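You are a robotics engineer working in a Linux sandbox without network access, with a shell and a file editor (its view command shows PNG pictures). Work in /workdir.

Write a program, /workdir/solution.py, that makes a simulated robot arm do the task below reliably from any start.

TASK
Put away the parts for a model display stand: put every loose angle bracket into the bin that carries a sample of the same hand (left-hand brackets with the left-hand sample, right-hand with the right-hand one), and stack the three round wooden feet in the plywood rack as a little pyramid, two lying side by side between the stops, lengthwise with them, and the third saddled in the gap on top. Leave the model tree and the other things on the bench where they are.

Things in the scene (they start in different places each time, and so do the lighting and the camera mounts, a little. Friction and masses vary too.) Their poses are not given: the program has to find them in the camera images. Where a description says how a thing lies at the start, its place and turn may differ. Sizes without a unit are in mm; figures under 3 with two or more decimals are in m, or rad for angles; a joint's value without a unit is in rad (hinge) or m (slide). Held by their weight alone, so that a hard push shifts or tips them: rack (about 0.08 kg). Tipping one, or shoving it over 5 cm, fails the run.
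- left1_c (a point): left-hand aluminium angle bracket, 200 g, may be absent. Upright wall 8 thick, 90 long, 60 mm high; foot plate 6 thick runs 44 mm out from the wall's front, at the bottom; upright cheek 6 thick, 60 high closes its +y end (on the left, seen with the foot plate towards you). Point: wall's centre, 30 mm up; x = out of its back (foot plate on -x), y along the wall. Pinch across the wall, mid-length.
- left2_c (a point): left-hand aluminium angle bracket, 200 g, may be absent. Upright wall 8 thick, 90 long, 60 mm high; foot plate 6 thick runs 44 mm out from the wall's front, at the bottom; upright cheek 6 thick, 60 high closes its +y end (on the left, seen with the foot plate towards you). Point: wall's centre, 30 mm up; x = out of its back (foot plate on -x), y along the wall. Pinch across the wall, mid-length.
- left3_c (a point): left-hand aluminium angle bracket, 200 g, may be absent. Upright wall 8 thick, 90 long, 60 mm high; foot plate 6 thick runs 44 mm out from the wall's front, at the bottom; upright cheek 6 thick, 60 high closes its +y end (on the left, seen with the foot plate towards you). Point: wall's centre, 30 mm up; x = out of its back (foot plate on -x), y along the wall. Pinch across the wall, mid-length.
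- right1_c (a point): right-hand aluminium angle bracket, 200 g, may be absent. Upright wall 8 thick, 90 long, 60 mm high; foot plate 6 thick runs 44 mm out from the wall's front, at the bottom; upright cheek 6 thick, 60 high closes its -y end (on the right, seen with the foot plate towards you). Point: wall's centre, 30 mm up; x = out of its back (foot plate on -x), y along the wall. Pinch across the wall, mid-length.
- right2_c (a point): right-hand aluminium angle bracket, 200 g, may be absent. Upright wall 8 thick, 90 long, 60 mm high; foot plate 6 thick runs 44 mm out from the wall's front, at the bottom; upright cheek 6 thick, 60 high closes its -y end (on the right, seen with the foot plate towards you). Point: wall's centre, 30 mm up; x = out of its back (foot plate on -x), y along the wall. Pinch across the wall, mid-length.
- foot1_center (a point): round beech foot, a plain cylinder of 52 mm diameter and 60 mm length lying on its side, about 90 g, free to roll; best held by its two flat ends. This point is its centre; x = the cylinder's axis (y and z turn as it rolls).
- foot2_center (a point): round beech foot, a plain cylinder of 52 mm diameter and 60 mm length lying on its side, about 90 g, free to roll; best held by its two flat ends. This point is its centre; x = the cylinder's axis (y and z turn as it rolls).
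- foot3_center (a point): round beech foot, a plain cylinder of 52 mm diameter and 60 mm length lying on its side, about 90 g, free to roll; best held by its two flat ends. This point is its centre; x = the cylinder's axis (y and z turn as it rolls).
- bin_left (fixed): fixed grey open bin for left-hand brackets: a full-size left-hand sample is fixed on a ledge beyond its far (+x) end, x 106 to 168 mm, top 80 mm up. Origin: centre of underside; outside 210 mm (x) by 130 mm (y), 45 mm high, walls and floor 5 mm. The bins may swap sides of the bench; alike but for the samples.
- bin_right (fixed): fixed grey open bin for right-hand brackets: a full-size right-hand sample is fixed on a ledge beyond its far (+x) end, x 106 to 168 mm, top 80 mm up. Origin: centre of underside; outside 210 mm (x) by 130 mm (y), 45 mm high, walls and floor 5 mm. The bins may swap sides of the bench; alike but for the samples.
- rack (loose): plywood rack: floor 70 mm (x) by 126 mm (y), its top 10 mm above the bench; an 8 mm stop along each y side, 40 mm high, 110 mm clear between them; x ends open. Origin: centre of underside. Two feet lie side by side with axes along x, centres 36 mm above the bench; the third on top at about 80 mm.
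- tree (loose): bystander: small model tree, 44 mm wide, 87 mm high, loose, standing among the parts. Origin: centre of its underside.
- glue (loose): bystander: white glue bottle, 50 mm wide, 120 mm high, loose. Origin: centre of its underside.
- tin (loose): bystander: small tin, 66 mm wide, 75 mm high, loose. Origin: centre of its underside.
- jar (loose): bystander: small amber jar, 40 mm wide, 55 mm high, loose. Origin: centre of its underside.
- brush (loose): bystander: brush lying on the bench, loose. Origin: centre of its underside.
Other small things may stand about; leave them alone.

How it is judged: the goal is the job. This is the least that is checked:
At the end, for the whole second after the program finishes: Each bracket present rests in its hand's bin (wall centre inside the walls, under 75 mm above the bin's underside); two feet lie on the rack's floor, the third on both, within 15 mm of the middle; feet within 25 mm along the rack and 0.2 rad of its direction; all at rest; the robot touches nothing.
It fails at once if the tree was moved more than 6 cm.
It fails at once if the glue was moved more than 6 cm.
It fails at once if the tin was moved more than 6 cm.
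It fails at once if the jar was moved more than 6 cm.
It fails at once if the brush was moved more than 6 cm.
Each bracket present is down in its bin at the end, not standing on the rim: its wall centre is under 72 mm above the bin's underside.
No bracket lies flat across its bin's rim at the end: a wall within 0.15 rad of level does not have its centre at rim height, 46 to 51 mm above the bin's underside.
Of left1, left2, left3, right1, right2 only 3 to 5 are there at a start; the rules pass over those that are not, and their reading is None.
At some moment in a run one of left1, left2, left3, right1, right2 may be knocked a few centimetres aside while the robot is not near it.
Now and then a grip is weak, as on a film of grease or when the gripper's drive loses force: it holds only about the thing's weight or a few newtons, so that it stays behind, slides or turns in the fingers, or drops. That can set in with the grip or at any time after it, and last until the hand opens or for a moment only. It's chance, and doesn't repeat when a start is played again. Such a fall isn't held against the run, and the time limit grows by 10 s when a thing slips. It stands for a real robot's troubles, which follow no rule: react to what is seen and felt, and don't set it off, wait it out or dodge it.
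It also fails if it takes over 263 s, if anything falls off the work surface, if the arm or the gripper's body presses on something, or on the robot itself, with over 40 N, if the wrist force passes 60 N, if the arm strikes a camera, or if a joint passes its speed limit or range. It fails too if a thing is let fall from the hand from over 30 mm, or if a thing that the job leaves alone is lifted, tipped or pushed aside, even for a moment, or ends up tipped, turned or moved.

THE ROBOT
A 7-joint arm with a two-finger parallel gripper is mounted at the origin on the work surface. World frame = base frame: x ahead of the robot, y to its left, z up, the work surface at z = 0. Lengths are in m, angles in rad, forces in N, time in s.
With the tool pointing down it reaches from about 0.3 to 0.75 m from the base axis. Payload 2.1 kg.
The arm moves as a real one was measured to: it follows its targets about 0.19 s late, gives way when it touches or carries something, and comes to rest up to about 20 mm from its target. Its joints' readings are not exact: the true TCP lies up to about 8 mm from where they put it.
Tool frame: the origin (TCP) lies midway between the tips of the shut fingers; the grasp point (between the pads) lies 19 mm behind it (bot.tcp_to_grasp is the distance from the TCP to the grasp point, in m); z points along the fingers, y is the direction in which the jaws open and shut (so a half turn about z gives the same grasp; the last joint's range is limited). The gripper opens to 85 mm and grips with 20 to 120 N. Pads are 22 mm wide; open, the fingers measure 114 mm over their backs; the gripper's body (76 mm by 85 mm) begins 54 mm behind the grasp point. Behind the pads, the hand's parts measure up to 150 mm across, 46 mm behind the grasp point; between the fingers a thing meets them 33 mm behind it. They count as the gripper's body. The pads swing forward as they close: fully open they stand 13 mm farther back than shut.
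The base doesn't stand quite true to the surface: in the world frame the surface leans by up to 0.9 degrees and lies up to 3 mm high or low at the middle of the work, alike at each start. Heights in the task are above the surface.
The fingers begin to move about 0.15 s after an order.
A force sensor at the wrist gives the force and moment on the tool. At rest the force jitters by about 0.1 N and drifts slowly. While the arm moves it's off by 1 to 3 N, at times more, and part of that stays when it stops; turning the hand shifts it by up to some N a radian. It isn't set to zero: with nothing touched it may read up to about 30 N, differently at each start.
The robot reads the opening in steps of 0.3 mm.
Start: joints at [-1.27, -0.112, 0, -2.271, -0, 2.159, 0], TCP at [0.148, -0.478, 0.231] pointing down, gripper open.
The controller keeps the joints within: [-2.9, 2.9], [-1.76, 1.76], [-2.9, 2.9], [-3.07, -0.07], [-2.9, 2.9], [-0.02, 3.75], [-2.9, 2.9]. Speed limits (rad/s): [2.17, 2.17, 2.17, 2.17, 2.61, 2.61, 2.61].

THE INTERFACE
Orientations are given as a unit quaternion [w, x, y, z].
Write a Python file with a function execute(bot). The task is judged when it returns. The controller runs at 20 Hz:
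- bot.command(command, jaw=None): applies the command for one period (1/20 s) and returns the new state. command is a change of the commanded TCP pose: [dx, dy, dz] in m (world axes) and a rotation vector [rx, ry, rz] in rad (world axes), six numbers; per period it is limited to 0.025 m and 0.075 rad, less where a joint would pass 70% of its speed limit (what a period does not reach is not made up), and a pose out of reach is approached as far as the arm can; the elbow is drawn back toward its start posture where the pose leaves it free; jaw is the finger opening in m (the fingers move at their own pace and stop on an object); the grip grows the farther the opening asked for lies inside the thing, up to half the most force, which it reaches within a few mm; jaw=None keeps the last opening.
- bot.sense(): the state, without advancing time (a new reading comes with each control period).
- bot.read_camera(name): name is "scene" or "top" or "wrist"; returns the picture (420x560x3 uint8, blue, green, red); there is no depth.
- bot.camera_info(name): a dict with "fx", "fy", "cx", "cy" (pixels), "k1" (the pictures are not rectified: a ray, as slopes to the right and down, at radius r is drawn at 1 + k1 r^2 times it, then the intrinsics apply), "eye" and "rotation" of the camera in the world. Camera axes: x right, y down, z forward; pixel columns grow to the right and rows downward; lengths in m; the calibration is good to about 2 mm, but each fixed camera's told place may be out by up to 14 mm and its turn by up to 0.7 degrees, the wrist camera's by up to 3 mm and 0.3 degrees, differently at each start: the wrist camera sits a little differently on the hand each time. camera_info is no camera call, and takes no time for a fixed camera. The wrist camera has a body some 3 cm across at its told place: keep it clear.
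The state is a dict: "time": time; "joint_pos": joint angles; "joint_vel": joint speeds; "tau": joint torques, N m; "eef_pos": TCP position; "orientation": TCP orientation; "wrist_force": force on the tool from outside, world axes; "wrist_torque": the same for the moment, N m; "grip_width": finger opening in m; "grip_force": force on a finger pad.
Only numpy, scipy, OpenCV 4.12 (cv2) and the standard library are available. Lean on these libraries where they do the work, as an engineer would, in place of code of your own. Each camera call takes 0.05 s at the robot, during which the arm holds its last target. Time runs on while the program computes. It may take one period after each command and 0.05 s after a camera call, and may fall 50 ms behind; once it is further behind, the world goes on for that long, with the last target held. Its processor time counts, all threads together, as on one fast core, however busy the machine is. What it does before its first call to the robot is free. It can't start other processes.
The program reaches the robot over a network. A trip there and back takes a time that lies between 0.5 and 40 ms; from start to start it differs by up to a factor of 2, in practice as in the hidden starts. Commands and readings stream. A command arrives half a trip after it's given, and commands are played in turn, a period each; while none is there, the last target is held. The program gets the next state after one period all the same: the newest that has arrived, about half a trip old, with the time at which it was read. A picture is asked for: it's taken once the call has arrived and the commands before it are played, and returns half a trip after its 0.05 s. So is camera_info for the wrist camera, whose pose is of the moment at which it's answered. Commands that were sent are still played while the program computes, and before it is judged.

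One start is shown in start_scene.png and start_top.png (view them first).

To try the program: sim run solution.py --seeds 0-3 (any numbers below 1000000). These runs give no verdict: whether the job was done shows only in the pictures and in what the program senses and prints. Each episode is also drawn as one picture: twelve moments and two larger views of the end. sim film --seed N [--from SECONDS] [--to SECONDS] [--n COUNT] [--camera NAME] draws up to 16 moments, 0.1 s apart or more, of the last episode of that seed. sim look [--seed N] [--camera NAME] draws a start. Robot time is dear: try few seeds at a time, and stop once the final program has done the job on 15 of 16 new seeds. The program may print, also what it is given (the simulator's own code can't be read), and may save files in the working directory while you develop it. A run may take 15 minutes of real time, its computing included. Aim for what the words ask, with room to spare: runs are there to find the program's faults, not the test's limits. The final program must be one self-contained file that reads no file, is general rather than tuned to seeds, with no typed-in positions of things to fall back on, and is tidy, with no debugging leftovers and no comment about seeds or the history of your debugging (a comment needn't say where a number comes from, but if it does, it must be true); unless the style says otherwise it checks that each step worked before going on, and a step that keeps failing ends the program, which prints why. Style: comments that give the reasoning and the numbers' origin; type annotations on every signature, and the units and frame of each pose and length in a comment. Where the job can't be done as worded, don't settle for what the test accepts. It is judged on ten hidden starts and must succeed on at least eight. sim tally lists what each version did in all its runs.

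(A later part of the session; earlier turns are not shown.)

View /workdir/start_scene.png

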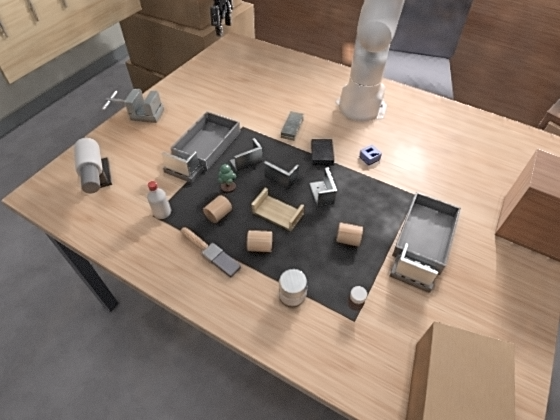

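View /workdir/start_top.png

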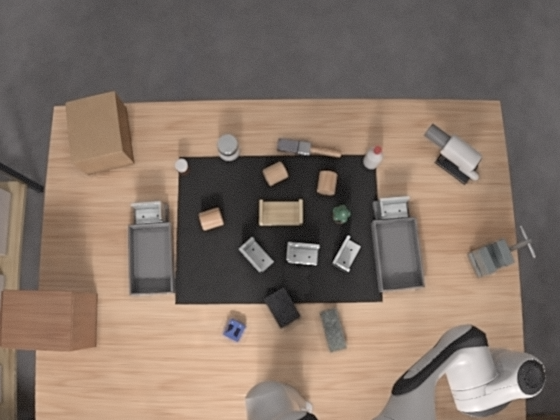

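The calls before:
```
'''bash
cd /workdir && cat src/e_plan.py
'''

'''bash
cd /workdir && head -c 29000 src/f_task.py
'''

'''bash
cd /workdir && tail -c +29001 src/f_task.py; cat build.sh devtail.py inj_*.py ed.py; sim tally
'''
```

```text
# ------------------------------------------------------------------------------------------------
# Planning: grasps, places and routes
# ------------------------------------------------------------------------------------------------

MAX_TWIST = 2.5  # rad; the last joint ends at 2.9
FLOOR = 0.005  # m, a bin's floor above its underside
SIDE_SEAT = np.array([0.0, 0.028, 0.036])  # rack frame, m: a foot on the floor, 1 mm from the +y stop
TOP_SEAT = np.array([0.0, 0.0, 0.079])  # rack frame, m: 36 + sqrt(52^2 - 29^2) mm


@dataclass
class Grasp:
    """Where the TCP goes, the thickness (m) it closes on, and the opening (m) it comes down with."""
    aim: Aim
    width: float
    opening: float


def clearance(boxes: Array, pose: Array, obstacles: Array) -> float:
    """The least gap (m, 0.05 at most) between boxes of the frame `pose` and world points (m)."""
    local = (obstacles - pose[:3, 3]) @ pose[:3, :3]
    near = ((local > boxes[:, 0].min(axis=0) - 0.05) & (local < boxes[:, 1].max(axis=0) + 0.05)).all(axis=1)
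    return float(box_distance(boxes, local[near]).min(initial=0.05))


def tool_pose(position: Array, jaws: Array, approach: Array) -> Array:
    """The tool frame from its TCP (m) and its y and z axes."""
    return make_pose(np.c_[np.cross(jaws, approach), jaws, approach], position)


def foot_pinches(foot: Thing) -> Iterable[tuple[Array, float, float]]:
    """Tool poses (world frame) with the thickness (m) held and a cost, as millimetres of clearance."""
    axis = foot.pose[:3, 0]
    if foot.on_end:
        down = -axis * np.sign(axis[2])
        for yaw in np.arange(0, np.pi, np.pi / 8):
            jaws = shortest_turn(-UP, down) @ turn(UP, yaw)[:, 1]
            yield tool_pose(foot.centre + 0.010 * down, jaws, down), 2 * FOOT.radius, 0.0
        return
    down = -foot.pose[:3, :3] @ FOOT.upward_axis(foot.pose[:3, :3])
    # Leaning about the axis, or gripping higher, moves the knuckles away from a neighbour.
    for roll, depth in itertools.product((0.0, -0.3, 0.3, -0.5, 0.5), (0.019, 0.010)):
        approach = turn(axis, roll) @ down
        cost = 12 * abs(roll) + 250 * (0.019 - depth)
        yield tool_pose(foot.centre + depth * approach, axis, approach), 2 * FOOT.half, cost
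    # Across the round side it cannot go into the rack, but it can be taken out of a tight spot.
    yield tool_pose(foot.centre + 0.017 * down, np.cross(axis, down), down), 2 * FOOT.radius, 9.0


def bracket_pinches(bracket: Thing) -> Iterable[tuple[Array, float, float]]:
    """As foot_pinches: across one plate or, where a plate lies on top, across the whole bracket."""
    shape = bracket.shape
    up = shape.upward_axis(bracket.pose[:3, :3])
    top = (shape.bounds[0] @ up).max()
    for box, jaws in itertools.product([*shape.boxes, shape.bounds[0]], np.eye(3)):
        width = float((box[1] - box[0]) @ jaws)
        whole = np.array_equal(box, shape.bounds[0])
        if jaws @ up != 0 or width > (0.065 if whole else 0.01):
            continue
        along = np.cross(jaws, up)
        for slide, depth in itertools.product((0, -0.012, 0.012), (0.03, 0.022, 0.014)):
            tip = (jaws * box.mean(axis=0) + along * (shape.mass_centre @ along + slide)
                   + up * (top - depth + pad_setback(width)))
            pose = tool_pose(tip, jaws, -up)
            x, y, z = ((shape.skin - tip) @ pose[:3, :3]).T
            on_pad = (np.abs(x) < 0.009) & (z < -pad_setback(width)) & (z > -0.04)
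            if all((on_pad & (np.abs(y - side * width / 2) < 5e-4)).any() for side in (-1, 1)):
                # Best is a deep pinch above the centre of mass: gravity then has no lever on it.
                lever = np.linalg.norm(np.cross(tip - shape.mass_centre, up))
                yield bracket.pose @ pose, width, 200 * lever + 400 * (0.03 - depth) + 3 * whole


def plan_grasp(thing: Thing, obstacles: Array, ground: float, now: Aim, facing: Array,
               failed: Sequence[Array]) -> Grasp | None:
    """The grasp with most room among obstacle points (world frame, m), above the height `ground` (m).

    It prefers little turning from the aim `now`, the tool's x axis along `facing` (a unit vector
    or zero), and tool poses other than those that `failed`.
    """
    obstacles = obstacles[np.linalg.norm(obstacles[:, :2] - thing.centre[:2], axis=1) < 0.16]
    best, best_merit = None, -np.inf
    for pose, width, cost in foot_pinches(thing) if thing.shape is FOOT else bracket_pinches(thing):
        tips = np.vstack([box_corners(box) for box in hand_boxes(width)])
        if transform(pose, tips)[:, 2].min() < ground + 0.005:
            continue
        for play, half_turn in itertools.product((0.022, 0.014), (0, np.pi)):
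            aim = Aim.from_pose(pose @ make_pose(turn(UP, half_turn), np.zeros(3)))
            merit = -cost - 250 * (0.022 - play) - 0.3 * abs(aim.yaw - now.yaw) - 0.3 * aim.twist
            merit += 3 * (np.linalg.norm((aim.vector - now.vector)[3:]) < 0.15)  # so that it does not dither
            merit += 1.5 * (aim.pose[:3, 0] @ facing)
            merit -= 10 * any(np.linalg.norm(aim.position - bad[:3, 3]) < 0.006 for bad in failed)
            if aim.twist > MAX_TWIST or merit + 15 < best_merit:
                continue
            boxes = hand_boxes(width + play)
            if clearance(boxes, aim.pose, thing.cloud) < 0.002:
                continue
            room = min(clearance(boxes, aim.backed_off(back).pose, obstacles) for back in (0, 0.04, 0.08))
            merit += 1000 * min(room, 0.015) - 10 * (room < 0.001)  # more than 15 mm is no better
            if merit > best_merit:
                best, best_merit = Grasp(aim, width, width + play), merit
    return best


def plan_bin_spot(shape: Shape, in_hand: Array, width: float, bin_: Thing, obstacles: Array,
                  margins: Sequence[float], yaw_now: float) -> Aim | None:
    """Where the TCP sets a bracket flat on the bin's floor, packed towards the bin's near end.

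    `in_hand` is the bracket in the tool frame and `width` (m) the thickness held. The first of the
    `margins` (m) that can be kept to the obstacle points (world frame, m) is used.
    """
    held = Thing(shape, make_pose(HAND_DOWN, np.zeros(3)) @ in_hand)
    flat = held.levelling @ held.pose[:3, :3]
    heading = flat[:, np.abs(flat[2]).argmin()]
    squared = turn(UP, -np.arctan2(heading[1], heading[0])) @ flat
    options = []
    for quarter in range(4):
        rotation = turn(UP, quarter * np.pi / 2) @ squared
        half = np.abs(rotation) @ shape.size / 2
        spare = 0.06 - half[1] - 0.007
        for y in (0.0,) if spare < 0.015 else (-spare, 0.0, spare):
            centred = make_pose(rotation, [0, y, FLOOR + half[2]] - rotation @ shape.centre)
            aim = Aim.from_pose(bin_.pose @ centred @ np.linalg.inv(in_hand))
            if aim.twist < MAX_TWIST:
                options += [(x + half[0] + 0.002 * abs(aim.yaw - yaw_now), shifted(centred, [x, 0, 0]))
                            for x in np.arange(half[0] - 0.1, 0.1 - half[0], 0.002)]
    options.sort(key=lambda option: option[0])
    obstacles = obstacles[np.linalg.norm(obstacles[:, :2] - bin_.centre[:2], axis=1) < 0.17]
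    hand, tool_in_part = hand_boxes(width + 0.008), np.linalg.inv(in_hand)
    gaps: dict[int, float] = {}
    for margin in margins:
        for index, (_, local) in enumerate(options):
            pose = bin_.pose @ local
            if index not in gaps:
                gaps[index] = clearance(shape.bounds, pose, obstacles)
            if gaps[index] >= margin and clearance(hand, pose @ tool_in_part, obstacles) >= min(margin, 0.005):
                return Aim.from_pose(pose @ tool_in_part)
    return None


def plan_rack_spot(seat: Array, in_hand: Array, rack: Thing, yaw: float) -> Aim:
    """Where the TCP, pointing down at about `yaw` (rad), brings the held foot to `seat` (rack frame, m)."""
    along = np.arctan2(rack.pose[1, 1], rack.pose[0, 1])
    aim = Aim(transform(rack.pose, seat), yaw + wrap(along - yaw, np.pi))
    return Aim(aim.position - aim.pose[:3, :3] @ in_hand[:3, 3], aim.yaw)


def plan_route(start: Array, goal: Array, avoid: Array) -> Array:
    """Points (world x, y, m) along a way with one bend, from `start` to `goal`.

    The way keeps off the world points (m) to `avoid` where a short detour allows: a load that
    slips should land on nothing that matters.
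    """
    across = np.array([goal[1] - start[1], start[0] - goal[0]]) / (np.linalg.norm(goal - start) + 1e-6)
    tree, best = cKDTree(avoid[:, :2]), (np.inf, start[None])
    for share, offset in itertools.product((0.5, 0.25, 0.75), (0, -0.05, 0.05, -0.1, 0.1, -0.15, 0.15, -0.2, 0.2)):
        via = start + share * (goal - start) + offset * across
        if offset != 0 and not 0.36 < np.linalg.norm(via) < 0.72:
            continue
        way = np.vstack([np.linspace(start, via, 20, endpoint=False), np.linspace(via, goal, 20)])
        nearness = (1 - tree.query(way)[0] / 0.11).clip(0)
        cost = np.linalg.norm(np.diff(way, axis=0), axis=1) @ (1 + 8 * nearness[1:] ** 2)
        if cost < best[0]:
            best = (cost, way)
    return best[1]


def plan_heights(way: Array, obstacles: Array, ground: float, hang: float, girth: float) -> Array:
    """The lowest safe TCP height (world frame, m) at each point of a way, over obstacle points (m).

    `ground` is the height to clear everywhere; the load hangs `hang` below the TCP and reaches
    `girth` sideways (all m). In motion the arm strays up to 20 mm from its path, which is the margin.
    """
    tree, needed = cKDTree(obstacles[:, :2]), np.full(len(way), ground + hang)
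    for reach, below in ((girth, hang), (0.07, -0.045), (0.095, -0.12)):  # the load, the knuckles, the camera
        tops = [obstacles[near, 2].max(initial=0.0) for near in tree.query_ball_point(way, reach + 0.02)]
        needed = np.maximum(needed, np.add(tops, below))
    # No slope steeper than 1 in 1, so that rounded corners cut nothing off.
    apart = np.linalg.norm(way[:, None] - way, axis=2)
    return (needed - apart).max(axis=1) + 0.02
```

```text
# ------------------------------------------------------------------------------------------------
# What is known of the bench
# ------------------------------------------------------------------------------------------------

SAMPLE = np.array([0.160, 0.0, 0.050])  # bin frame, m: the sample's wall centre, fitted in wrist pictures


class World:
    """The things found so far and how they lie to one another. All in the world frame (m) unless said."""

    def __init__(self) -> None:
        self.bins: dict[Shape, Thing] = {}  # by the hand of their sample
        self.rack: Thing | None = None
        self.parts: list[Thing] = []
        self.held: Thing | None = None  # one of the parts; its pose stays where it was picked
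        self.missing: list[Shape] = []  # parts that exist but whose place is not known
        self.clutter = np.zeros((0, 3))  # points that bystanders may fill
        self.undersides: list[Array] = []  # points on the surface, under the things first found

    def on_surface(self, place: Array) -> Array:
        """The point of the surface under a place (m): a plane fit, held loosely to z = 0."""
        known = np.reshape(self.undersides, (-1, 3))
        rows = np.c_[np.ones(len(known)), known[:, :2] - [0.5, 0.0]]
        # Heights are fitted to about 2 mm; the surface reads within 8 mm and 0.016 rad of the nominal one.
        ridge = np.diag(np.square(0.002 / np.array([0.008, 0.016, 0.016])))
        plane = np.linalg.solve(rows.T @ rows + ridge, rows.T @ known[:, 2])
        return np.r_[place[:2], plane @ [1, place[0] - 0.5, place[1]]]

    def fixtures(self) -> list[Thing]:
        """The bins, their samples and the rack."""
        samples = [Thing(hand, bin_.pose @ make_pose(np.eye(3), SAMPLE)) for hand, bin_ in self.bins.items()]
        return [*self.bins.values(), *samples, *([self.rack] if self.rack else [])]

    def count(self, shape: Shape) -> int:
        """How many parts of a shape there are, the missing ones included."""
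        return ([part.shape for part in self.parts] + self.missing).count(shape)

    def obstacles(self, but: Thing) -> Array:
        """Points (m) on everything except one part, and except floors, which are no obstacle."""
        # Seen from another posture, a part reads a few millimetres elsewhere, and so would its neighbours.
        drift = np.zeros(3) if but.surveyed is None else (but.centre - but.surveyed) * [1, 1, 0]
        clutter = self.clutter + drift * (np.linalg.norm(drift) < 0.012)
        points = np.vstack([clutter, *(thing.rim for thing in self.fixtures()),
                            *(part.cloud for part in self.parts if part is not but)])
        return points[points[:, 2] > self.on_surface(but.centre)[2] + 0.018]

    def contents(self, holder: Thing) -> list[Thing]:
        """The parts whose centre is above a bin or the rack, or within 10 mm of it."""
        if holder.shape not in (BIN, RACK):
            return []
        return [part for part in self.parts if part is not self.held and clearance(
            holder.shape.bounds, holder.pose, np.r_[part.centre[:2], holder.centre[2]][None]) < 0.01]

    def is_racked(self, part: Thing) -> bool:
        """Whether a part is a foot somewhere on the rack."""
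        return part.shape is FOOT and part in self.contents(self.rack)

    def in_rack_frame(self, part: Thing) -> Array:
        """A part's centre in the rack's frame (m)."""
        return transform(np.linalg.inv(self.rack.pose), part.centre)

    def is_seated(self, foot: Thing, seat: Array) -> bool:
        """Whether a foot lies along the rack at a seat (rack frame, m) or at its mirror image."""
        off = np.abs(self.in_rack_frame(foot)) - seat
        return bool(abs(foot.pose[:3, 0] @ self.rack.pose[:3, 0]) > np.cos(0.12) and np.abs(off).max() < 0.012)

    def lower_feet(self) -> list[Thing]:
        """The feet on the rack's floor; a single one only if it leaves the 52 mm for a second."""
        feet = [part for part in self.contents(self.rack) if part.shape is FOOT and self.is_seated(part, SIDE_SEAT)]
        return feet if len(feet) == 2 else [foot for foot in feet if abs(self.in_rack_frame(foot)[1]) > 0.022]

    def is_home(self, part: Thing) -> bool:
        """Whether a part lies where the job wants it."""
        if part.shape is FOOT:
            lower = self.lower_feet()
            return part in lower or (len(lower) == 2 and self.is_seated(part, TOP_SEAT))
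        to_bin = np.linalg.inv(self.bins[part.shape].pose)
        # Nothing beyond the walls, and the wall's centre not much above the 53 mm it can be on the floor.
        inside = (np.abs(transform(to_bin, part.rim)[:, :2]) < [0.105, 0.065]).all()
        return bool(inside and (to_bin @ part.pose)[2, 3] < 0.062)

    def is_known(self, found: Thing, but: Thing | None = None) -> bool:
        """Whether a fit is only a known part or sample (other than `but`) seen again."""
        return any(np.linalg.norm(found.centre - other.centre) < 0.035 for other in self.parts + self.fixtures()
                   if other is not but and other.shape not in (BIN, RACK))

    def add(self, part: Thing) -> None:
        """Takes a part on the list; it stands for a missing one of its shape, if there is one."""
        self.parts.append(part)
        if part.shape in self.missing:
            self.missing.remove(part.shape)

    def forget(self, part: Thing) -> None:
        """Moves a part to the missing ones."""
        self.parts.remove(part)
        self.missing.append(part.shape)

    def unexplained(self, bench: BenchMap) -> Array:
        """The map's cells that no known thing accounts for; a bin's ledge is wider than its sample."""
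        free = np.ones(bench.dark.shape, bool)
        for thing in self.parts + self.fixtures():
            free &= ~bench.footprint(thing.rim, 0.024 if thing.shape is BIN else 0.012)
        return free


# ------------------------------------------------------------------------------------------------
# Looking
# ------------------------------------------------------------------------------------------------

OVERVIEW = 0.28  # m, TCP height from which the wrist camera takes in a whole bin
BIN_YAWS = np.arange(-0.6, 0.61, 0.05)  # rad; a bin's +x end is its far one
Lead = tuple[Array, Sequence[Shape]]  # a place (world frame, m) and the shapes that could be there


class GiveUp(Exception):
    """The job cannot be finished."""


class Scout:
    """Moves the empty hand about to look, and keeps the World up to date. Places: world frame, m."""

    def __init__(self, arm: Arm, world: World) -> None:
        self.arm, self.world = arm, world
        self.park = arm.aim  # where the arm starts, it hides nothing from the top camera
        self.first_top = self.top_view()
        self.top_pose = self.first_top.pose  # told up to 40 mm wrong at the bench; corrected as things are fitted
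        self.dismissed: list[Array] = []  # places that looked like a part from above but hold none
        self.mat_places: list[Array] = []  # where parts lay at first, and between: the mat, within reach

    def top_view(self) -> View:
        """A picture from the top camera."""
        return View(self.arm.bot.read_camera("top"), self.arm.bot.camera_info("top"))

    def bench_map(self, view: View) -> BenchMap:
        """The map from a top picture, with the camera's corrected pose."""
        view.pose = self.top_pose
        return BenchMap(view)

    def align_top_camera(self) -> None:
        """Shifts, turns and raises the top camera until it sees the known things where the wrist camera did."""
        things = [*self.world.bins.values(), self.world.rack, *self.world.parts]
        seen = [track(self.first_top, thing, 0.025).centre[:2] for thing in things]
        plane, _ = cv2.estimateAffinePartial2D(np.array(seen), np.array([thing.centre[:2] for thing in things]),
                                               ransacReprojThreshold=0.006)
        log(self, "align", plane.ravel(), np.round(1e3*(np.array(seen) @ plane[:, :2].T + plane[:, 2] - [t.centre[:2] for t in things]).ravel()))
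        scale, eye = np.linalg.norm(plane[:, 0]), self.top_pose[:3, 3]
        self.top_pose = make_pose(turn(UP, np.arctan2(plane[1, 0], plane[0, 0])) @ self.top_pose[:3, :3],
                                  np.r_[plane @ np.r_[eye[:2], 1], scale * eye[2]])

    def look_from(self, aim: Aim) -> View:
        """A wrist picture from an aim, with the fingers open and the arm all but still."""
        self.arm.travel(aim)
        self.arm.hold(0.45)
        return self.arm.look()

    def look_down_on(self, place: Array, height: float = OVERVIEW) -> View:
        """A wrist picture with a place in the part above the fingers, from a TCP height (m)."""
        reach = np.linalg.norm(place[:2])
        return self.look_from(Aim(np.r_[place[:2] * np.clip(reach, 0.33, 0.72) / reach, height], 0.0))

    def survey(self) -> None:
        """Finds the bins and their hands, the rack, the parts and the bystanders."""
        world = self.world
        rough = [search(self.first_top, BIN, resting_poses(BIN, place, [UP], BIN_YAWS), 0.07, RESTING)
                 for place in self.bench_map(self.first_top).bin_places()]
        first, first_vote = self.survey_bin(rough[0].centre)
        shift = (first.centre - rough[0].centre) * [1, 1, 0]
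        self.top_pose = shifted(self.top_pose, shift)
        world.bins = {LEFT: first, RIGHT: Thing(BIN, shifted(rough[1].pose, shift))}  # the hands are settled below
        self.inspect(self.leads(self.bench_map(self.first_top)))
        second, second_vote = self.survey_bin(rough[1].centre + shift)
        # One bin is of each hand, so the two samples are weighed against each other.
        world.bins = {LEFT: first, RIGHT: second} if first_vote > second_vote else {LEFT: second, RIGHT: first}
        bench = self.bench_map(self.first_top)
        for _ in range(3):  # what the first round missed, such as a part right beside another
            self.inspect(self.leads(bench))
        if world.rack is None:
            raise GiveUp("the rack was not found")
        self.align_top_camera()
        bench = self.bench_map(self.first_top)
        world.clutter = bench.clutter(world.unexplained(bench))
        world.missing = [FOOT] * (3 - world.count(FOOT))
        self.mat_places = [a.centre + share * (b.centre - a.centre) for share in (0, 1 / 3, 2 / 3)
                           for a, b in itertools.permutations(world.parts, 2)]
        for part in world.parts:
            part.surveyed = part.centre

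    def survey_bin(self, rough: Array) -> tuple[Thing, float]:
        """Fits the bin near a place; also says how much better a left sample fits than a right one."""
        place = self.world.on_surface(rough)
        view = self.look_down_on(place - [0.005, 0, 0])
        bin_ = search(view, BIN, resting_poses(BIN, place, [UP], BIN_YAWS), 0.05, RESTING, tries=12, peaks=3)
        if bin_.score < FAINT:
            raise GiveUp(f"no bin seen near {place[:2].round(2)}")
        self.world.undersides.append(bin_.underside)
        sample = bin_.pose @ make_pose(np.eye(3), SAMPLE)
        left, right = (track(view, Thing(hand, sample), 0.008).score for hand in BRACKETS)
        if abs(left - right) < 0.1:  # from the front the cheek is seen edge on; from aside it shows its face
            view = self.look_down_on(sample[:3, 3] * [1, 0.82, 1] - [0.03, 0, 0], 0.2)
            left, right = np.add((left, right), [track(view, Thing(hand, sample)).score for hand in BRACKETS])
        log(self, "bin", bin_.centre, bin_.score, left, right)
        return bin_, left - right

    def leads(self, bench: BenchMap) -> list[Lead]:
        """The places on a map that are worth a look with the wrist camera."""
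        world, leads = self.world, []
        free = world.unexplained(bench)

        def is_fresh(place: Array) -> bool:
            tried = self.dismissed + [lead[0] for lead in leads]
            in_reach = 0.28 < np.linalg.norm(place[:2]) < 0.8
            return in_reach and all(np.linalg.norm((place - other)[:2]) > 0.03 for other in tried)

        def fit(shape: Shape, place: Array, radius: float = 0.025) -> Thing:
            return find_upright(bench.view, shape, world.on_surface(place), radius, rough=True)

        # From above, brackets scored 0.67 or more and bystanders 0.6 or less; doubtful ones get a look.
        for place in filter(is_fresh, bench.metal_places(free)):
            found = max((fit(hand, place) for hand in BRACKETS), key=score_of)
            if found.score < LIKELY:
                self.dismissed.append(place)
            elif is_fresh(found.centre):
                leads.append((found.centre, BRACKETS))
        if world.rack is None:
            for place in list(filter(is_fresh, bench.wood_places(0.065, free)))[:1]:
                rack = fit(RACK, place, 0.04)
                leads.append((rack.centre, [RACK]))
                free &= ~bench.footprint(rack.rim, 0.01)
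        wanted, feet = 3 - [part.shape for part in world.parts].count(FOOT), []
        for place in bench.wood_places(0.035, free)[:20]:
            if sum(foot.score > SURE for foot in feet) < wanted:
                found = fit(FOOT, place)
                if is_fresh(found.centre) and all(np.linalg.norm(found.centre - f.centre) > 0.04 for f in feet):
                    feet.append(found)
        return leads + [(foot.centre, [FOOT]) for foot in sorted(feet, key=score_of, reverse=True)[:wanted]]

    def inspect(self, leads: list[Lead]) -> None:
        """Follows up the leads with the wrist camera, as many per picture as it holds."""
        while leads:
            leads.sort(key=lambda lead: np.linalg.norm((lead[0] - self.arm.aim.position)[:2] * [0.5, 1]))
            group, rest = [], []
            for lead in leads:
                # What one picture holds above the fingers, less the size of a part.
                fits = (np.ptp([place for place, _ in group + [lead]], axis=0)[:2] < [0.13, 0.26]).all()
                (group if fits else rest).append(lead)
            places = np.array([place for place, _ in group])
            view = self.look_down_on((places.min(axis=0) + places.max(axis=0)) / 2 + [0.015, 0, 0])
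            for place, shapes in group:
                self.identify(view, self.world.on_surface(place), shapes)
            leads = rest

    def identify(self, view: View, place: Array, shapes: Sequence[Shape]) -> None:
        """Adds the best-fitting of the shapes near a place to the World, or dismisses the place."""
        fits = [find_upright(view, shape, place, 0.04) for shape in shapes]
        found = max(fits, key=score_of)
        log(self, "identify", place, found.shape.name, found.centre, [f.score for f in fits])
        if found.score < LIKELY or self.world.is_known(found):
            self.dismissed.append(place)
            return
        self.world.undersides.append(found.underside)
        if found.shape is RACK:
            self.world.rack = found
        else:
            self.world.add(found)

    def follow(self, view: View, thing: Thing, radius: float = 0.012) -> Thing:
        """Fits a thing again, within `radius` (m), at the height of what it rests on.

        One picture tells height poorly when part of the thing is hidden, and the error would
        leak into its place; so a flat thing starts on the bench or the bin's floor, if it is near it.
        """
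        world = self.world
        in_bin = any(thing in world.contents(bin_) for bin_ in world.bins.values())
        drop = world.on_surface(thing.centre)[2] + FLOOR * in_bin - thing.underside[2]
        start = Thing(thing.shape, shifted(thing.pose, UP * drop * (thing.tilt < FLAT and abs(drop) < 0.012)))
        # Feet stay unmasked: their ends lie along the rack's own edges.
        view = view.without([part.rim for part in world.contents(thing) if part.shape is not FOOT])
        return track(view, start, radius)

    def refresh(self, view: View, but: Thing | None = None) -> None:
        """Updates the things that a wrist picture shows well enough, except one and the feet in the rack."""
        world = self.world
        for thing in [*world.bins.values(), world.rack, *world.parts]:
            is_part = thing in world.parts
            if thing is but or world.is_racked(thing) or view.share_shown(thing.rim) < (0.8 if is_part else 0.5):
                continue
            seen = self.follow(view, thing, 0.012 if is_part else 0.016)
            log(self, "  refresh", thing.shape.name, seen.score, (seen.centre - thing.centre) * 1e3)
            enough = LIKELY if is_part else FAINT
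            if seen.score < FAINT and thing.shape is not BIN:  # knocked aside
                seen = find_upright(view, thing.shape, world.on_surface(thing.centre), 0.09)
                enough = SURE if is_part else LIKELY
                log(self, "  wider", seen.score, (seen.centre - thing.centre) * 1e3)
            if seen.score > enough and not (is_part and world.is_known(seen, but=thing)):
                # Most of a change is the arm's reading error, which shifts the contents alike.
                for part in world.contents(thing):
                    part.pose = seen.pose @ np.linalg.inv(thing.pose) @ part.pose
                thing.pose = seen.pose

    def read_rack(self) -> None:
        """Finds anew which seats of the rack hold a foot.

        From above, beech on plywood shows only grain and shadows. Seen along their axes from
        30 degrees off the vertical, the feet's round ends stand out against the mat: filled seats
        then scored 0.64 or more, empty ones 0.5 or less.
        """
        world, rack = self.world, self.world.rack
        yaw = wrap(np.arctan2(rack.pose[1, 0], rack.pose[0, 0]), np.pi)
        ahead = turn(UP, yaw)[:, 0]
        view = self.look_from(Aim(np.r_[(rack.centre - 0.045 * ahead)[:2], 0.175], yaw, 0.25 * np.cross(ahead, UP)))
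        for foot in list(filter(world.is_racked, world.parts)):
            world.forget(foot)
        self.refresh(view)

        def fit(picture: View, seats: Iterable[Array]) -> Thing:
            poses = [rack.pose @ make_pose(np.eye(3), seat) for seat in seats]
            found = search(picture, FOOT, poses, 0.009, SEATED, tries=6, step=0.002, peaks=2)
            log(self, "read_rack", found.score, world.in_rack_frame(found))
            return found

        mirrored = SIDE_SEAT * [1, -1, 1]
        top = fit(view, [TOP_SEAT]) if world.missing.count(FOOT) == 3 else None
        if top is not None and top.score > LIKELY:
            feet = [top] + [fit(view.without([top.rim]), [seat]) for seat in (SIDE_SEAT, mirrored)]
            feet = [foot for foot in feet if foot.score > FAINT]
        else:  # alone on the floor, a foot can have rolled anywhere between the stops
            first = fit(view, np.linspace(SIDE_SEAT, mirrored, 9))
            second = fit(view, [mirrored if world.in_rack_frame(first)[1] > 0 else SIDE_SEAT])
            feet = [foot for foot in (first, second) if foot.score > LIKELY]
        for foot in feet:
            if FOOT in world.missing and not world.is_known(foot):
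                world.add(foot)

    def sight_rack(self, near_yaw: float) -> tuple[Thing, float]:
        """The rack as it reads with the hand turned as for placing a foot, and that yaw (rad).

        The reading errors are then those of the placing, and no foot need be held high for a look.
        """
        rack = self.world.rack
        along = np.arctan2(rack.pose[1, 1], rack.pose[0, 1])
        aims = [Aim.from_pose(Aim(rack.centre, along + half_turn).pose) for half_turn in (0, np.pi)]
        aim = min(aims, key=lambda aim: abs(aim.yaw - near_yaw) + 10 * (aim.twist > MAX_TWIST))
        self.refresh(self.look_from(aim.at_height(HOVER)))
        return Thing(RACK, rack.pose), aim.yaw

    def search_around(self, place: Array, radius: float = 0.1) -> None:
        """Looks for the missing parts within `radius` (m) of a place, and at the rack if that is near."""
        world = self.world
        if np.linalg.norm((place - world.rack.centre)[:2]) < 0.12:
            self.read_rack()
        if not world.missing:
            return
        views = [self.look_down_on(place + [0, side, 0], 0.26) for side in (-0.07, 0.07)]
        self.refresh(views[1])
        for shape in list(world.missing):
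            others = [thing.rim for thing in world.parts + world.fixtures() if thing.shape not in (BIN, RACK)]
            found = find_fallen([view.without(others) for view in views], shape, world.on_surface(place), radius)
            log(self, "find_again", shape.name, found.centre, found.score, found.tilt, found.pose[2, :3], place)
            if found.score > LIKELY and not world.is_known(found):
                found.fell = True
                world.add(found)

    def sweep(self) -> None:
        """Parks the arm and searches the top picture for parts that are missing or were overlooked."""
        world = self.world
        self.arm.travel(self.park)
        self.arm.hold(0.3)
        bench = self.bench_map(self.top_view())
        if world.missing:
            changed = bench.changed_places(self.bench_map(self.first_top), world.unexplained(bench))
            log(self, "changed", *changed)
            for place in changed[:4]:
                if world.missing:
                    self.search_around(place, 0.05)
            for holder in [world.bins.get(shape, world.rack) for shape in set(world.missing)]:
                self.search_around(holder.centre)
        self.inspect(self.leads(bench))


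# ------------------------------------------------------------------------------------------------
# The job
# ------------------------------------------------------------------------------------------------

TIME_LIMIT = 263.0  # s
CARRY_BRACKET, CARRY_FOOT = 0.22, 0.12  # m/s; a foot let go at 0.1 m/s rolled on for 4 cm
WEAK_GRIP = 20.0  # N; a sound grip reads about 60
SIDEWAYS = TRIM_GAIN * np.array([1, 1, 0, 1, 1, 1])  # no feedback along z, where contact is expected


class Setback(Exception):
    """A step went wrong in a way that another attempt may cure."""


@dataclass
class Load:
    """A held part, its pose in the tool frame (m), and the thickness (m) between the pads."""
    part: Thing
    in_hand: Array
    width: float

    def hang(self, aim: Aim) -> float:
        """How far (m) its lowest point would be below the TCP at an aim."""
        return float(aim.position[2] - transform(aim.pose @ self.in_hand, self.part.shape.edges)[:, 2].min())


class Job:
    """The steps that put the parts away, each checked before the next. Poses: world frame, m."""

    def __init__(self, bot: Any) -> None:
        self.arm, self.world = Arm(bot), World()
        self.scout = Scout(self.arm, self.world)
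        self.failed_grasps: list[Array] = []  # tool poses at which the fingers met something
        self.sighting: tuple[Thing, float] | None = None  # see Scout.sight_rack
        self.slips = 0

    def run(self) -> None:
        """Puts parts away until a last look from above finds none left."""
        world, setbacks, searched_for = self.world, 0, []
        self.scout.survey()
        while setbacks < 6:
            finished = self.next_part() is None
            if (finished or len(world.missing) > len(searched_for)) and self.time_left > 15:
                self.scout.sweep()
            searched_for, part = list(world.missing), self.next_part()
            if part is None:
                if world.missing:
                    raise GiveUp(f"a {world.missing[0].name} cannot be found")
                return
            if self.time_left < 15:  # less than the quickest part takes
                raise GiveUp("out of time")
            try:
                self.put_away(part)
                setbacks = 0
            except Setback as setback:
                setbacks, part.setbacks = setbacks + 1, part.setbacks + 1
                print(f"{self.arm.state['time']:.0f} s: {setback}")
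        raise GiveUp("six attempts in a row failed")

    @property
    def time_left(self) -> float:
        """Seconds to the time limit, which a slip puts off by 10."""
        return TIME_LIMIT + 10 * self.slips - self.arm.state["time"]

    def next_part(self) -> Thing | None:
        """Whatever blocks the rack, topmost first; then brackets, so that none can fall on the pyramid."""
        def order(part: Thing) -> tuple[bool, bool, bool, float]:
            blocks = part in self.world.contents(self.world.rack)
            distance = np.linalg.norm((part.centre - self.arm.aim.position)[:2])
            return part.setbacks >= 3, not blocks, part.shape is FOOT, -part.centre[2] if blocks else distance

        waiting = [part for part in self.world.parts if not self.world.is_home(part)]
        return min(waiting, key=order, default=None)

    def put_away(self, part: Thing) -> None:
        """One attempt at taking a part home."""
        if part.shape in BRACKETS:
            # One that fell into the bin may be in the way: it is then packed properly first.
            fallen = [other for other in self.world.contents(self.world.bins[part.shape]) if other.fell]
            if fallen and part not in fallen:
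                grasp = self.grasp_for(part)
                if self.spot_for(Load(part, np.linalg.inv(grasp.aim.pose) @ part.pose, grasp.width)) is None:
                    part = fallen[0]
        else:
            self.sighting = self.scout.sight_rack(self.grasp_for(part).aim.yaw)
        load = self.pick(part)
        if part.shape is FOOT and load.width < 2 * FOOT.half - 0.004:
            # Held by its round side, it is laid down in the open for a grasp on its ends. If it stood on
            # an end, leaning by 1 rad takes it past its tipping angle, atan(52 / 60).
            self.put_back(load, 1.0 * part.on_end)
            raise Setback("the foot could not be held by its ends where it lay, and was moved")
        self.place(load)

    def lose(self, part: Thing, place: Array, what: str) -> NoReturn:
        """Looks for a part around a place (m) and ends the attempt, saying `what` happened to it."""
        self.world.forget(part)
        self.scout.search_around(place)
        raise Setback(f"the {part.shape.name} {what}")

    # ---- picking ----

    def grasp_for(self, part: Thing) -> Grasp:
        """The best grasp on a part as it is believed to lie."""
        world, facing = self.world, np.zeros(3)
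        if part.shape in BRACKETS and abs(world.bins[part.shape].centre[1]) > 0.42:
            # Beyond a bin that far out stand tall things; held this way, the camera ends up on the mat's side.
            facing = part.pose[:3, 1] * np.sign(world.bins[part.shape].centre[1])
        grasp = plan_grasp(part, world.obstacles(part), world.on_surface(part.centre)[2], self.arm.aim,
                           facing, self.failed_grasps)
        if grasp is None:
            self.lose(part, part.centre, "offers no grasp")
        return grasp

    def aim_at(self, part: Thing) -> Grasp:
        """Hovers over a part, and plans the grasp from there once two looks agree on where it is.

        Looking from the posture in which it will grasp, the arm's reading errors all but cancel.
        """
        arm, world = self.arm, self.world
        for _ in range(4):
            before, goal = part.centre, self.grasp_for(part).aim
            arm.travel(goal.backed_off((goal.position[2] - HOVER) / goal.pose[2, 2]))
            arm.settle(0.004, 0.7)
            view = arm.look()
            self.scout.refresh(view, but=part)
            if not world.is_racked(part):  # a racked foot cannot be seen from here, and moves with the rack
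                seen = self.scout.follow(view, part)
                if seen.score < SURE and not part.fell:  # knocked aside, perhaps
                    wider = find_upright(view, part.shape, world.on_surface(before), 0.09)
                    if wider.score > seen.score + 0.05 and not world.is_known(wider, but=part):
                        seen = wider
                if seen.shape in BRACKETS and not part.fell and seen.pose[2, 2] > 0.95:
                    # The hand is checked again from close by, where the true one leads by 0.15 or more.
                    twin = track(view, Thing(RIGHT if seen.shape is LEFT else LEFT, seen.pose), 0.004)
                    log(self, "twin", twin.score)
                    seen = twin if twin.score > seen.score + 0.05 else seen
                log(self, "aim_at", seen.shape.name, seen.score, seen.centre, (seen.centre - before) * 1e3)
                # Less will do for one that two views have confirmed, or that gets another look anyway.
                lenient = part.fell or np.linalg.norm(seen.centre - before) > 0.012
                if seen.score < (LIKELY if lenient else (LIKELY + SURE) / 2):
                    self.lose(part, before, "is not where it
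```

```text
was")
                part.shape, part.pose = seen.shape, seen.pose
            grasp = self.grasp_for(part)
            same_posture = np.linalg.norm((grasp.aim.vector - arm.aim.vector)[3:]) < 0.25
            if np.linalg.norm(part.centre - before) < 0.012 and same_posture:
                return grasp
        raise Setback(f"the {part.shape.name} does not keep still")

    def pick(self, part: Thing) -> Load:
        """Grasps a part, lifts it clear of the bench, and checks that it came along."""
        arm, grasp = self.arm, self.aim_at(part)
        goal, name = grasp.aim, part.shape.name
        arm.jaw = grasp.opening
        entry = goal.backed_off(0.055)  # from here on the fingers pass the part
        arm.move([goal.backed_off(max(0.055, (goal.position[2] - HOVER + 0.02) / goal.pose[2, 2])), entry], 0.15, SIDEWAYS)
        arm.settle(0.003, 0.5)
        if not arm.move([goal], 0.06, TRIM_GAIN, arm.force_test(7.0)):
            self.failed_grasps.append(goal.pose)
            arm.stay_at_height()
            self.let_go(grasp.opening)
            self.lose(part, part.centre, "could not be reached: the fingers met something")
        arm.settle(0.002, 0.5)
        in_hand = np.linalg.inv(arm.pose) @ part.pose
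        in_hand[1, 3] = (np.linalg.inv(goal.pose) @ part.pose)[1, 3]  # closing centres it
        log(self, "at grasp", arm.error * 1e3, grasp.width, grasp.opening, goal.lean, goal.yaw, clearance(hand_boxes(grasp.opening), goal.pose, self.world.obstacles(part)))
        arm.set_jaw(max(0.0, grasp.width - 0.012))  # well inside: full force, and a loss shows as travel
        load = Load(part, in_hand, arm.opening)
        log(self, "closed", load.width, arm.state["grip_force"])
        if abs(load.width - grasp.width) > 0.003:
            self.let_go(grasp.opening)
            self.lose(part, part.centre, f"was not pinched: the fingers closed to {1000 * load.width:.0f} mm")
        self.world.held = part
        arm.move([goal.at_height(goal.position[2] + 0.024)], 0.05, SIDEWAYS)
        arm.hold(0.3)
        # The picture before and the one now differ by up to 6 mm on a sound grip.
        if self.check_hold(load, arm.look()) > 0.012 or arm.state["grip_force"] < WEAK_GRIP:
            self.slips += 1
            self.lower(load, goal, overshoot=0.0)
            self.let_go(grasp.opening)
            raise Setback(f"the {name} was not held firmly and is set down again")
        return load

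    def has_dropped(self, load: Load) -> bool:
        """Whether the fingers have closed past the thickness that they held."""
        return self.arm.opening < load.width - 0.003

    def require_hold(self, load: Load) -> None:
        """Ends the attempt, after a search, if the load has left the fingers."""
        if self.has_dropped(load):
            self.slips += 1
            place = self.arm.pose[:3, 3]
            self.let_go(load.width + 0.014)
            self.lose(load.part, place, "slipped from the fingers")

    def check_hold(self, load: Load, view: View) -> float:
        """Updates the load's pose in the hand from a picture; returns how far (m) it has slid out."""
        self.require_hold(load)
        tool = self.arm.tool_in(view)
        expected = Thing(load.part.shape, tool @ load.in_hand)
        seen = find_in_hand(view, expected, tool)
        log(self, "in hand", seen.score, (seen.centre - expected.centre) @ tool[:3, :3] * 1e3, rotation_vector(tool[:3, :3].T @ seen.pose[:3, :3] @ load.in_hand[:3, :3].T), self.arm.state["grip_force"])
        if seen.score < FAINT:
            return 0.0
        load.in_hand = np.linalg.inv(tool) @ seen.pose
        return float((seen.centre - expected.centre) @ tool[:3, 2])

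    # ---- placing ----

    def spot_for(self, load: Load) -> Aim | None:
        """Where the TCP must go to set the load down at home; None if there is no room."""
        world, part = self.world, load.part
        if part.shape is FOOT:
            lower = world.lower_feet()
            if len(world.contents(world.rack)) > len(lower):
                return None
            side = np.copysign(1, -world.in_rack_frame(lower[0])[1] if lower else world.in_rack_frame(part)[1])
            seat = TOP_SEAT if len(lower) == 2 else SIDE_SEAT * [1, side, 1]
            return plan_rack_spot(seat, load.in_hand, *self.sighting)
        # Three brackets and a finger take 175 mm of the 200; fewer can lie farther apart.
        margins = (0.006, 0.004, 0.002) if world.count(part.shape) > 2 else (0.012, 0.006, 0.004, 0.002)
        return plan_bin_spot(part.shape, load.in_hand, load.width, world.bins[part.shape], world.obstacles(part),
                             margins, self.arm.aim.yaw)

    def carry(self, load: Load, goal: Aim) -> None:
        """Takes the load to above a goal, as low as the way allows: what slips from low down stays near."""
        arm, world, part = self.arm, self.world, load.part
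        home = world.bins.get(part.shape, world.rack)
        avoid = [world.clutter, *(thing.rim for thing in world.fixtures() if thing is not home)]
        if part.shape is FOOT:
            avoid += [other.rim for other in world.parts if other is not part and not world.is_home(other)]
        way = plan_route(arm.aim.position[:2], goal.position[:2], np.vstack(avoid))
        # While a bracket is loose, it may have been knocked into the way unseen.
        unsure = world.missing or any(other.shape in BRACKETS and other is not part and not world.is_home(other)
                                      for other in world.parts)
        ground = world.on_surface(goal.position)[2] + 0.06 * bool(unsure)
        girth = np.linalg.norm(transform(arm.aim.pose @ load.in_hand, part.shape.edges)[:, :2]
                               - arm.aim.position[:2], axis=1).max()
        heights = plan_heights(way, world.obstacles(part), ground, max(map(load.hang, (arm.aim, goal))),
                               max(girth, load.width / 2 + 0.018))
        # From 65 mm above a bin's spot the camera sees enough of the bin past the load.
        heights[-1] = max(heights[-1], goal.position[2] + (0.025 if part.shape is FOOT else 0.065))
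        gone = np.r_[0, np.cumsum(np.linalg.norm(np.diff(way, axis=0), axis=1) + 1e-6)]
        turning = arm.aim.vector[3:] + np.outer(gone / gone[-1], (goal.vector - arm.aim.vector)[3:])
        legs = [Aim(np.r_[xy, z], row[0], row[1:]) for xy, z, row in zip(way, heights, turning)]
        log(self, "carry", heights[::5], goal.position, goal.yaw, goal.lean)
        speed = CARRY_FOOT if part.shape is FOOT else CARRY_BRACKET
        arm.move(legs, [0.1] + [speed] * (len(legs) - 1), stop=lambda: self.has_dropped(load))
        self.require_hold(load)
        arm.settle(0.004, 0.7)

    def lower(self, load: Load, goal: Aim, overshoot: float = 0.009) -> float:
        """Brings the load down until it touches, or to `overshoot` (m) below the goal.

        Returns how far (m) above the goal it stopped. In the last 55 mm it could meet a rim or another
        part, so it goes slowly: contact is stiff, about 10 N at 25 mm/s, while moving upsets the force by 3 N.
        """
        arm, z = self.arm, goal.position[2]
        height = arm.aim.position[2]
        arm.move([goal.at_height(height), goal.at_height(min(height, z + 0.055))], 0.12, SIDEWAYS,
                 lambda: self.has_dropped(load))
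        self.require_hold(load)
        arm.settle(0.0015, 0.8 if overshoot else 0.0)
        touched = arm.force_test(4.5)
        steps = [goal.at_height(min(z + 0.012, arm.aim.position[2])), goal.at_height(z - 0.025)]
        arm.move(steps, [0.04, 0.022], SIDEWAYS,
                 lambda: touched() or self.has_dropped(load) or arm.pose[2, 3] < z - overshoot)
        log(self, "lowered", (arm.pose[:3, 3] - goal.position) * 1e3, touched(), arm.state["grip_force"])
        arm.stay_at_height()
        self.require_hold(load)
        return float(arm.pose[2, 3] - z)

    def let_go(self, opening: float) -> None:
        """Opens to `opening` (m) and draws the fingers back along their axis."""
        arm = self.arm
        arm.set_jaw(opening)
        self.world.held = None
        # Slowly at first: on reversing, the joints start at different times, and at 80 mm/s the TCP strayed 12 mm.
        clear = arm.aim.backed_off(0.04)
        arm.move([clear, clear.at_height(max(HOVER, clear.position[2]))], [0.04, 0.2], SIDEWAYS)

    def place(self, load: Load) -> None:
        """Carries the load home, measures it (and a bin, in the same picture) again, and sets it down."""
        arm, part = self.arm, load.part
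        for _ in range(3):
            goal = self.spot_for(load)
            if goal is None:
                break
            self.carry(load, goal)
            view = arm.look()
            self.check_hold(load, view)
            if part.shape in BRACKETS:
                self.scout.refresh(view.without([transform(arm.tool_in(view) @ load.in_hand, part.shape.edges)]), part)
            goal = self.spot_for(load)
            if goal is None or abs(goal.yaw - arm.aim.yaw) > 0.4:
                continue
            early = self.lower(load, goal)
            if early < 0.012:
                part.pose, part.fell = goal.pose @ load.in_hand, False
                self.release(load)
                return
            print(f"the {part.shape.name} met something {1000 * early:.0f} mm early")
            arm.move([arm.aim.at_height(arm.aim.position[2] + 0.02)], 0.05, SIDEWAYS)
            if part.shape is FOOT:
                break  # only the empty hand can see what is wrong in the rack
        self.put_back(load)
        if part.shape is FOOT:
            self.scout.read_rack()
        raise Setback(f"the {part.shape.name} could not be set down at home")

    def put_back(self, load: Load, lean: float = 0.0) -> None:
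        """Sets the load down at a free place on the mat, leant by `lean` (rad) about the jaws' axis."""
        arm, world = self.arm, self.world
        taken = cKDTree(world.obstacles(load.part)[:, :2])
        # Room counts up to what the open hand, or the leaning one, needs; then nearness.
        place = max(self.scout.mat_places, key=lambda spot: min(taken.query(spot[:2])[0], 0.1 + 0.08 * lean)
                    - 0.03 * np.linalg.norm((spot - arm.aim.position)[:2]))
        # A lean goes towards the base, camera uppermost, where the joints have room for it.
        yaw = float(np.arctan2(place[1], place[0])) if lean else arm.aim.yaw
        goal = Aim(world.on_surface(place), yaw, lean * turn(UP, yaw)[:, 1])
        goal = goal.at_height(goal.position[2] + load.hang(goal))
        self.carry(load, goal)
        if self.lower(load, goal) > 0.025:
            raise GiveUp(f"there is no free place to put the {load.part.shape.name} back")
        self.let_go(load.width + 0.022)
        world.forget(load.part)
        self.scout.search_around(place)

    def release(self, load: Load) -> None:
        """Opens as far as there is room, rises, and checks that the part lies at home."""
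        arm, world, part = self.arm, self.world, load.part
        obstacles = world.obstacles(part)
        plays = (play for play in (0.024, 0.016) if clearance(hand_boxes(load.width + play), arm.pose, obstacles) > 0.005)
        self.let_go(load.width + next(plays, 0.010))
        if part.shape is FOOT:
            expected = len(world.contents(world.rack))
            self.scout.read_rack()
            if sum(map(world.is_home, world.contents(world.rack))) < expected:
                if FOOT in world.missing:
                    self.scout.search_around(world.rack.centre)
                raise Setback("the feet do not lie in the rack as they should")
            return
        arm.set_jaw(JAW_OPEN)
        view = arm.look()
        self.scout.refresh(view, but=part)
        seen = self.scout.follow(view, part)
        log(self, "released", seen.score, (seen.centre - part.centre) * 1e3, transform(np.linalg.inv(world.bins[part.shape].pose), seen.centre))
        if seen.score < LIKELY:
            self.lose(part, part.centre, "is not where it was set down")
        part.pose = seen.pose
        if not world.is_home(part):
            raise Setback(f"the {part.shape.name} does not lie in its bin as it should")


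def execute(bot: Any) -> None:
    """Does the job, or prints why it stopped."""
    job = Job(bot)
    try:
        job.run()
        print(f"done: {job.world.count(LEFT)} left-hand and {job.world.count(RIGHT)} right-hand brackets "
              "are in their bins, and the feet are stacked")
    except GiveUp as reason:
        print(f"stopped: {reason}")
cat src/[a-f]_*.py rec.py devtail.py > devsol.py

def log(job,*a):
    def f(v):
        if isinstance(v,(np.ndarray,list)): return '['+' '.join(f'{x:.3f}' if abs(x)<1 and np.abs(v).max()<1 else f'{x:.1f}' for x in v)+']'
        return f'{v:.3f}' if isinstance(v,float) else str(v)
    job.arm.bot.lines.append(f"{job.arm.state['time']:.1f} v{len(job.arm.bot.views)-1} "+' '.join(f(v) for v in a))
_exec=execute
def execute(bot):
    import builtins,traceback
    r=Rec(bot); r.lines=[]; r.fits=[]; g=globals()
    def pr(*a): r.lines.append('## '+' '.join(map(str,a))); builtins.print(*a)
    g['print']=pr
    try: _exec(r)
    except BaseException: pr(traceback.format_exc())
    finally:
        g['print']=builtins.print; r.save(lines=r.lines,fits=r.fits)
_follow=Scout.follow
def _f(self,view,thing,radius=0.012):
    r=_follow(self,view,thing,radius); d=lambda t:(t.shape.name,t.pose.copy(),t.score)
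    self.arm.bot.fits.append((len(self.arm.bot.views)-1,view.pose.copy(),np.packbits(view.covered),d(thing),d(r),[d(p) for p in self.world.contents(thing) if p.shape is not FOOT],radius)); return r
Scout.follow=_f
import random
_c=Job.carry; _rng=random.Random(); _n={}
def _carry(self,load,goal):
    arm=self.arm; kind=load.part.shape is FOOT; _n[kind]=_n.get(kind,0)+1
    if _n[kind] not in DROPS[kind]: return _c(self,load,goal)
    where=DROPS[kind][_n[kind]]; tick=arm.tick; st={'n':None}; d0=np.linalg.norm((goal.position-arm.aim.position)[:2])
    def t(gain=0.0):
        d=np.linalg.norm(goal.position[:2]-arm.pose[:2,3])
        if st['n'] is None and d<min(where,d0*.8): st['n']=0; st['j']=arm.jaw; arm.jaw=load.width+.007; log(self,'DROP',arm.pose[:3,3])
        elif st['n'] is not None:
            st['n']+=1
            if st['n']==5: arm.jaw=st['j']; arm.tick=tick
        tick(gain)
    arm.tick=t
    _c(self,load,goal); arm.hold(.5); self.require_hold(load)
Job.carry=_carry
_h=World.is_home
World.is_home=lambda s,p: True if p.shape is not FOOT else _h(s,p)
def _run(self):
    self.survey(); arm=self.arm
    foot=min((p for p in self.parts if p.shape is FOOT),key=lambda p:np.linalg.norm(p.centre[:2]-[.58,-.12]))
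    ih,w=self.pick(foot)
    a=arm.aim; st=Aim(np.r_[.50,-.15,a.position[2]-.005],0.0)
    arm.move([st],.15); arm.settle(.003)
    def stop():
        if arm.aim.position[0]<.485: arm.jaw=.085
        return False
    arm.move([Aim(st.position+[-.04,0,0],0.),Aim(st.position+[-.08,0,.12],0.)],.1,stop=stop)
    for i in range(8):
        v=arm.look(); t=find_upright(v,FOOT,np.array([.38,-.15,.004]),.1); print(round(arm.state['time'],1),t.centre.round(3),round(t.score,2)); arm.hold(.3)
Job.run=_run
_pa=Job.put_away; _seen=set(); _fp=foot_pinches
def _put(self,part):
    global foot_pinches
    k=part.shape is FOOT
    if k in _seen: return _pa(self,part)
    _seen.add(k)
    if k: foot_pinches=lambda f:list(_fp(f))[-1:]
    load=self.pick(part); foot_pinches=_fp
    self.put_back(load,1.1)
Job.put_away=_put
class F:
    def __init__(s,n): s.p=f'/workdir/src/{n}.py'; s.s=open(s.p).read()
    def __enter__(s): return s
    def __exit__(s,t,*a):
        if t is None: open(s.p,'w').write(s.s)
    def rep(s,a,b):
        assert a in s.s,a
        s.s=s.s.replace(a,b)
    def between(s,a,b,new):
        i=s.s.index(a);j=s.s.index(b,i); s.s=s.s[:i]+new+s.s[j:]
versions 1-3: 3 runs
version 4, devsol.py: 1 runs, on seeds 0; peak wrist force 7 N, highest fall 0 mm, largest shift of a thing to be left alone 0 mm
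version 5, devsol.py: 2 runs, on seeds 1-2; peak wrist force 22 N, highest fall 0 mm, largest shift of a thing to be left alone 0 mm
version 6, x.py: 1 runs, on seeds 0; peak wrist force 4 N, highest fall 4 mm, largest shift of a thing to be left alone 0 mm
version 7, devsol.py: 4 runs, on seeds 3-6; peak wrist force 8 N, highest fall 0 mm, largest shift of a thing to be left alone 7 mm
version 8, x.py: 2 runs, on seeds 5-6; peak wrist force 8 N, highest fall 0 mm, largest shift of a thing to be left alone 0 mm
version 9, devsol.py: 3 runs, on seeds 7-9; peak wrist force 7 N, highest fall 0 mm, largest shift of a thing to be left alone 3 mm
version 10, x.py: 2 runs, on seeds 7-8; peak wrist force 0 N, highest fall 0 mm, largest shift of a thing to be left alone 0 mm
version 11, x.py: 2 runs, on seeds 7-8; peak wrist force 6 N, highest fall 0 mm, largest shift of a thing to be left alone 0 mm
version 12, x.py: 1 runs, on seeds 9; peak wrist force 7 N, highest fall 77 mm, largest shift of a thing to be left alone 0 mm
version 13, x.py: 1 runs, on seeds 9; peak wrist force 6 N, highest fall 35 mm, largest shift of a thing to be left alone 0 mm
version 14, x.py: 1 runs, on seeds 3; peak wrist force 11 N, highest fall 10 mm, largest shift of a thing to be left alone 8 mm
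version 15, x.py: 1 runs, on seeds 2; peak wrist force 4 N, highest fall 51 mm, largest shift of a thing to be left alone 0 mm
The program as it stands hasn't run.
```

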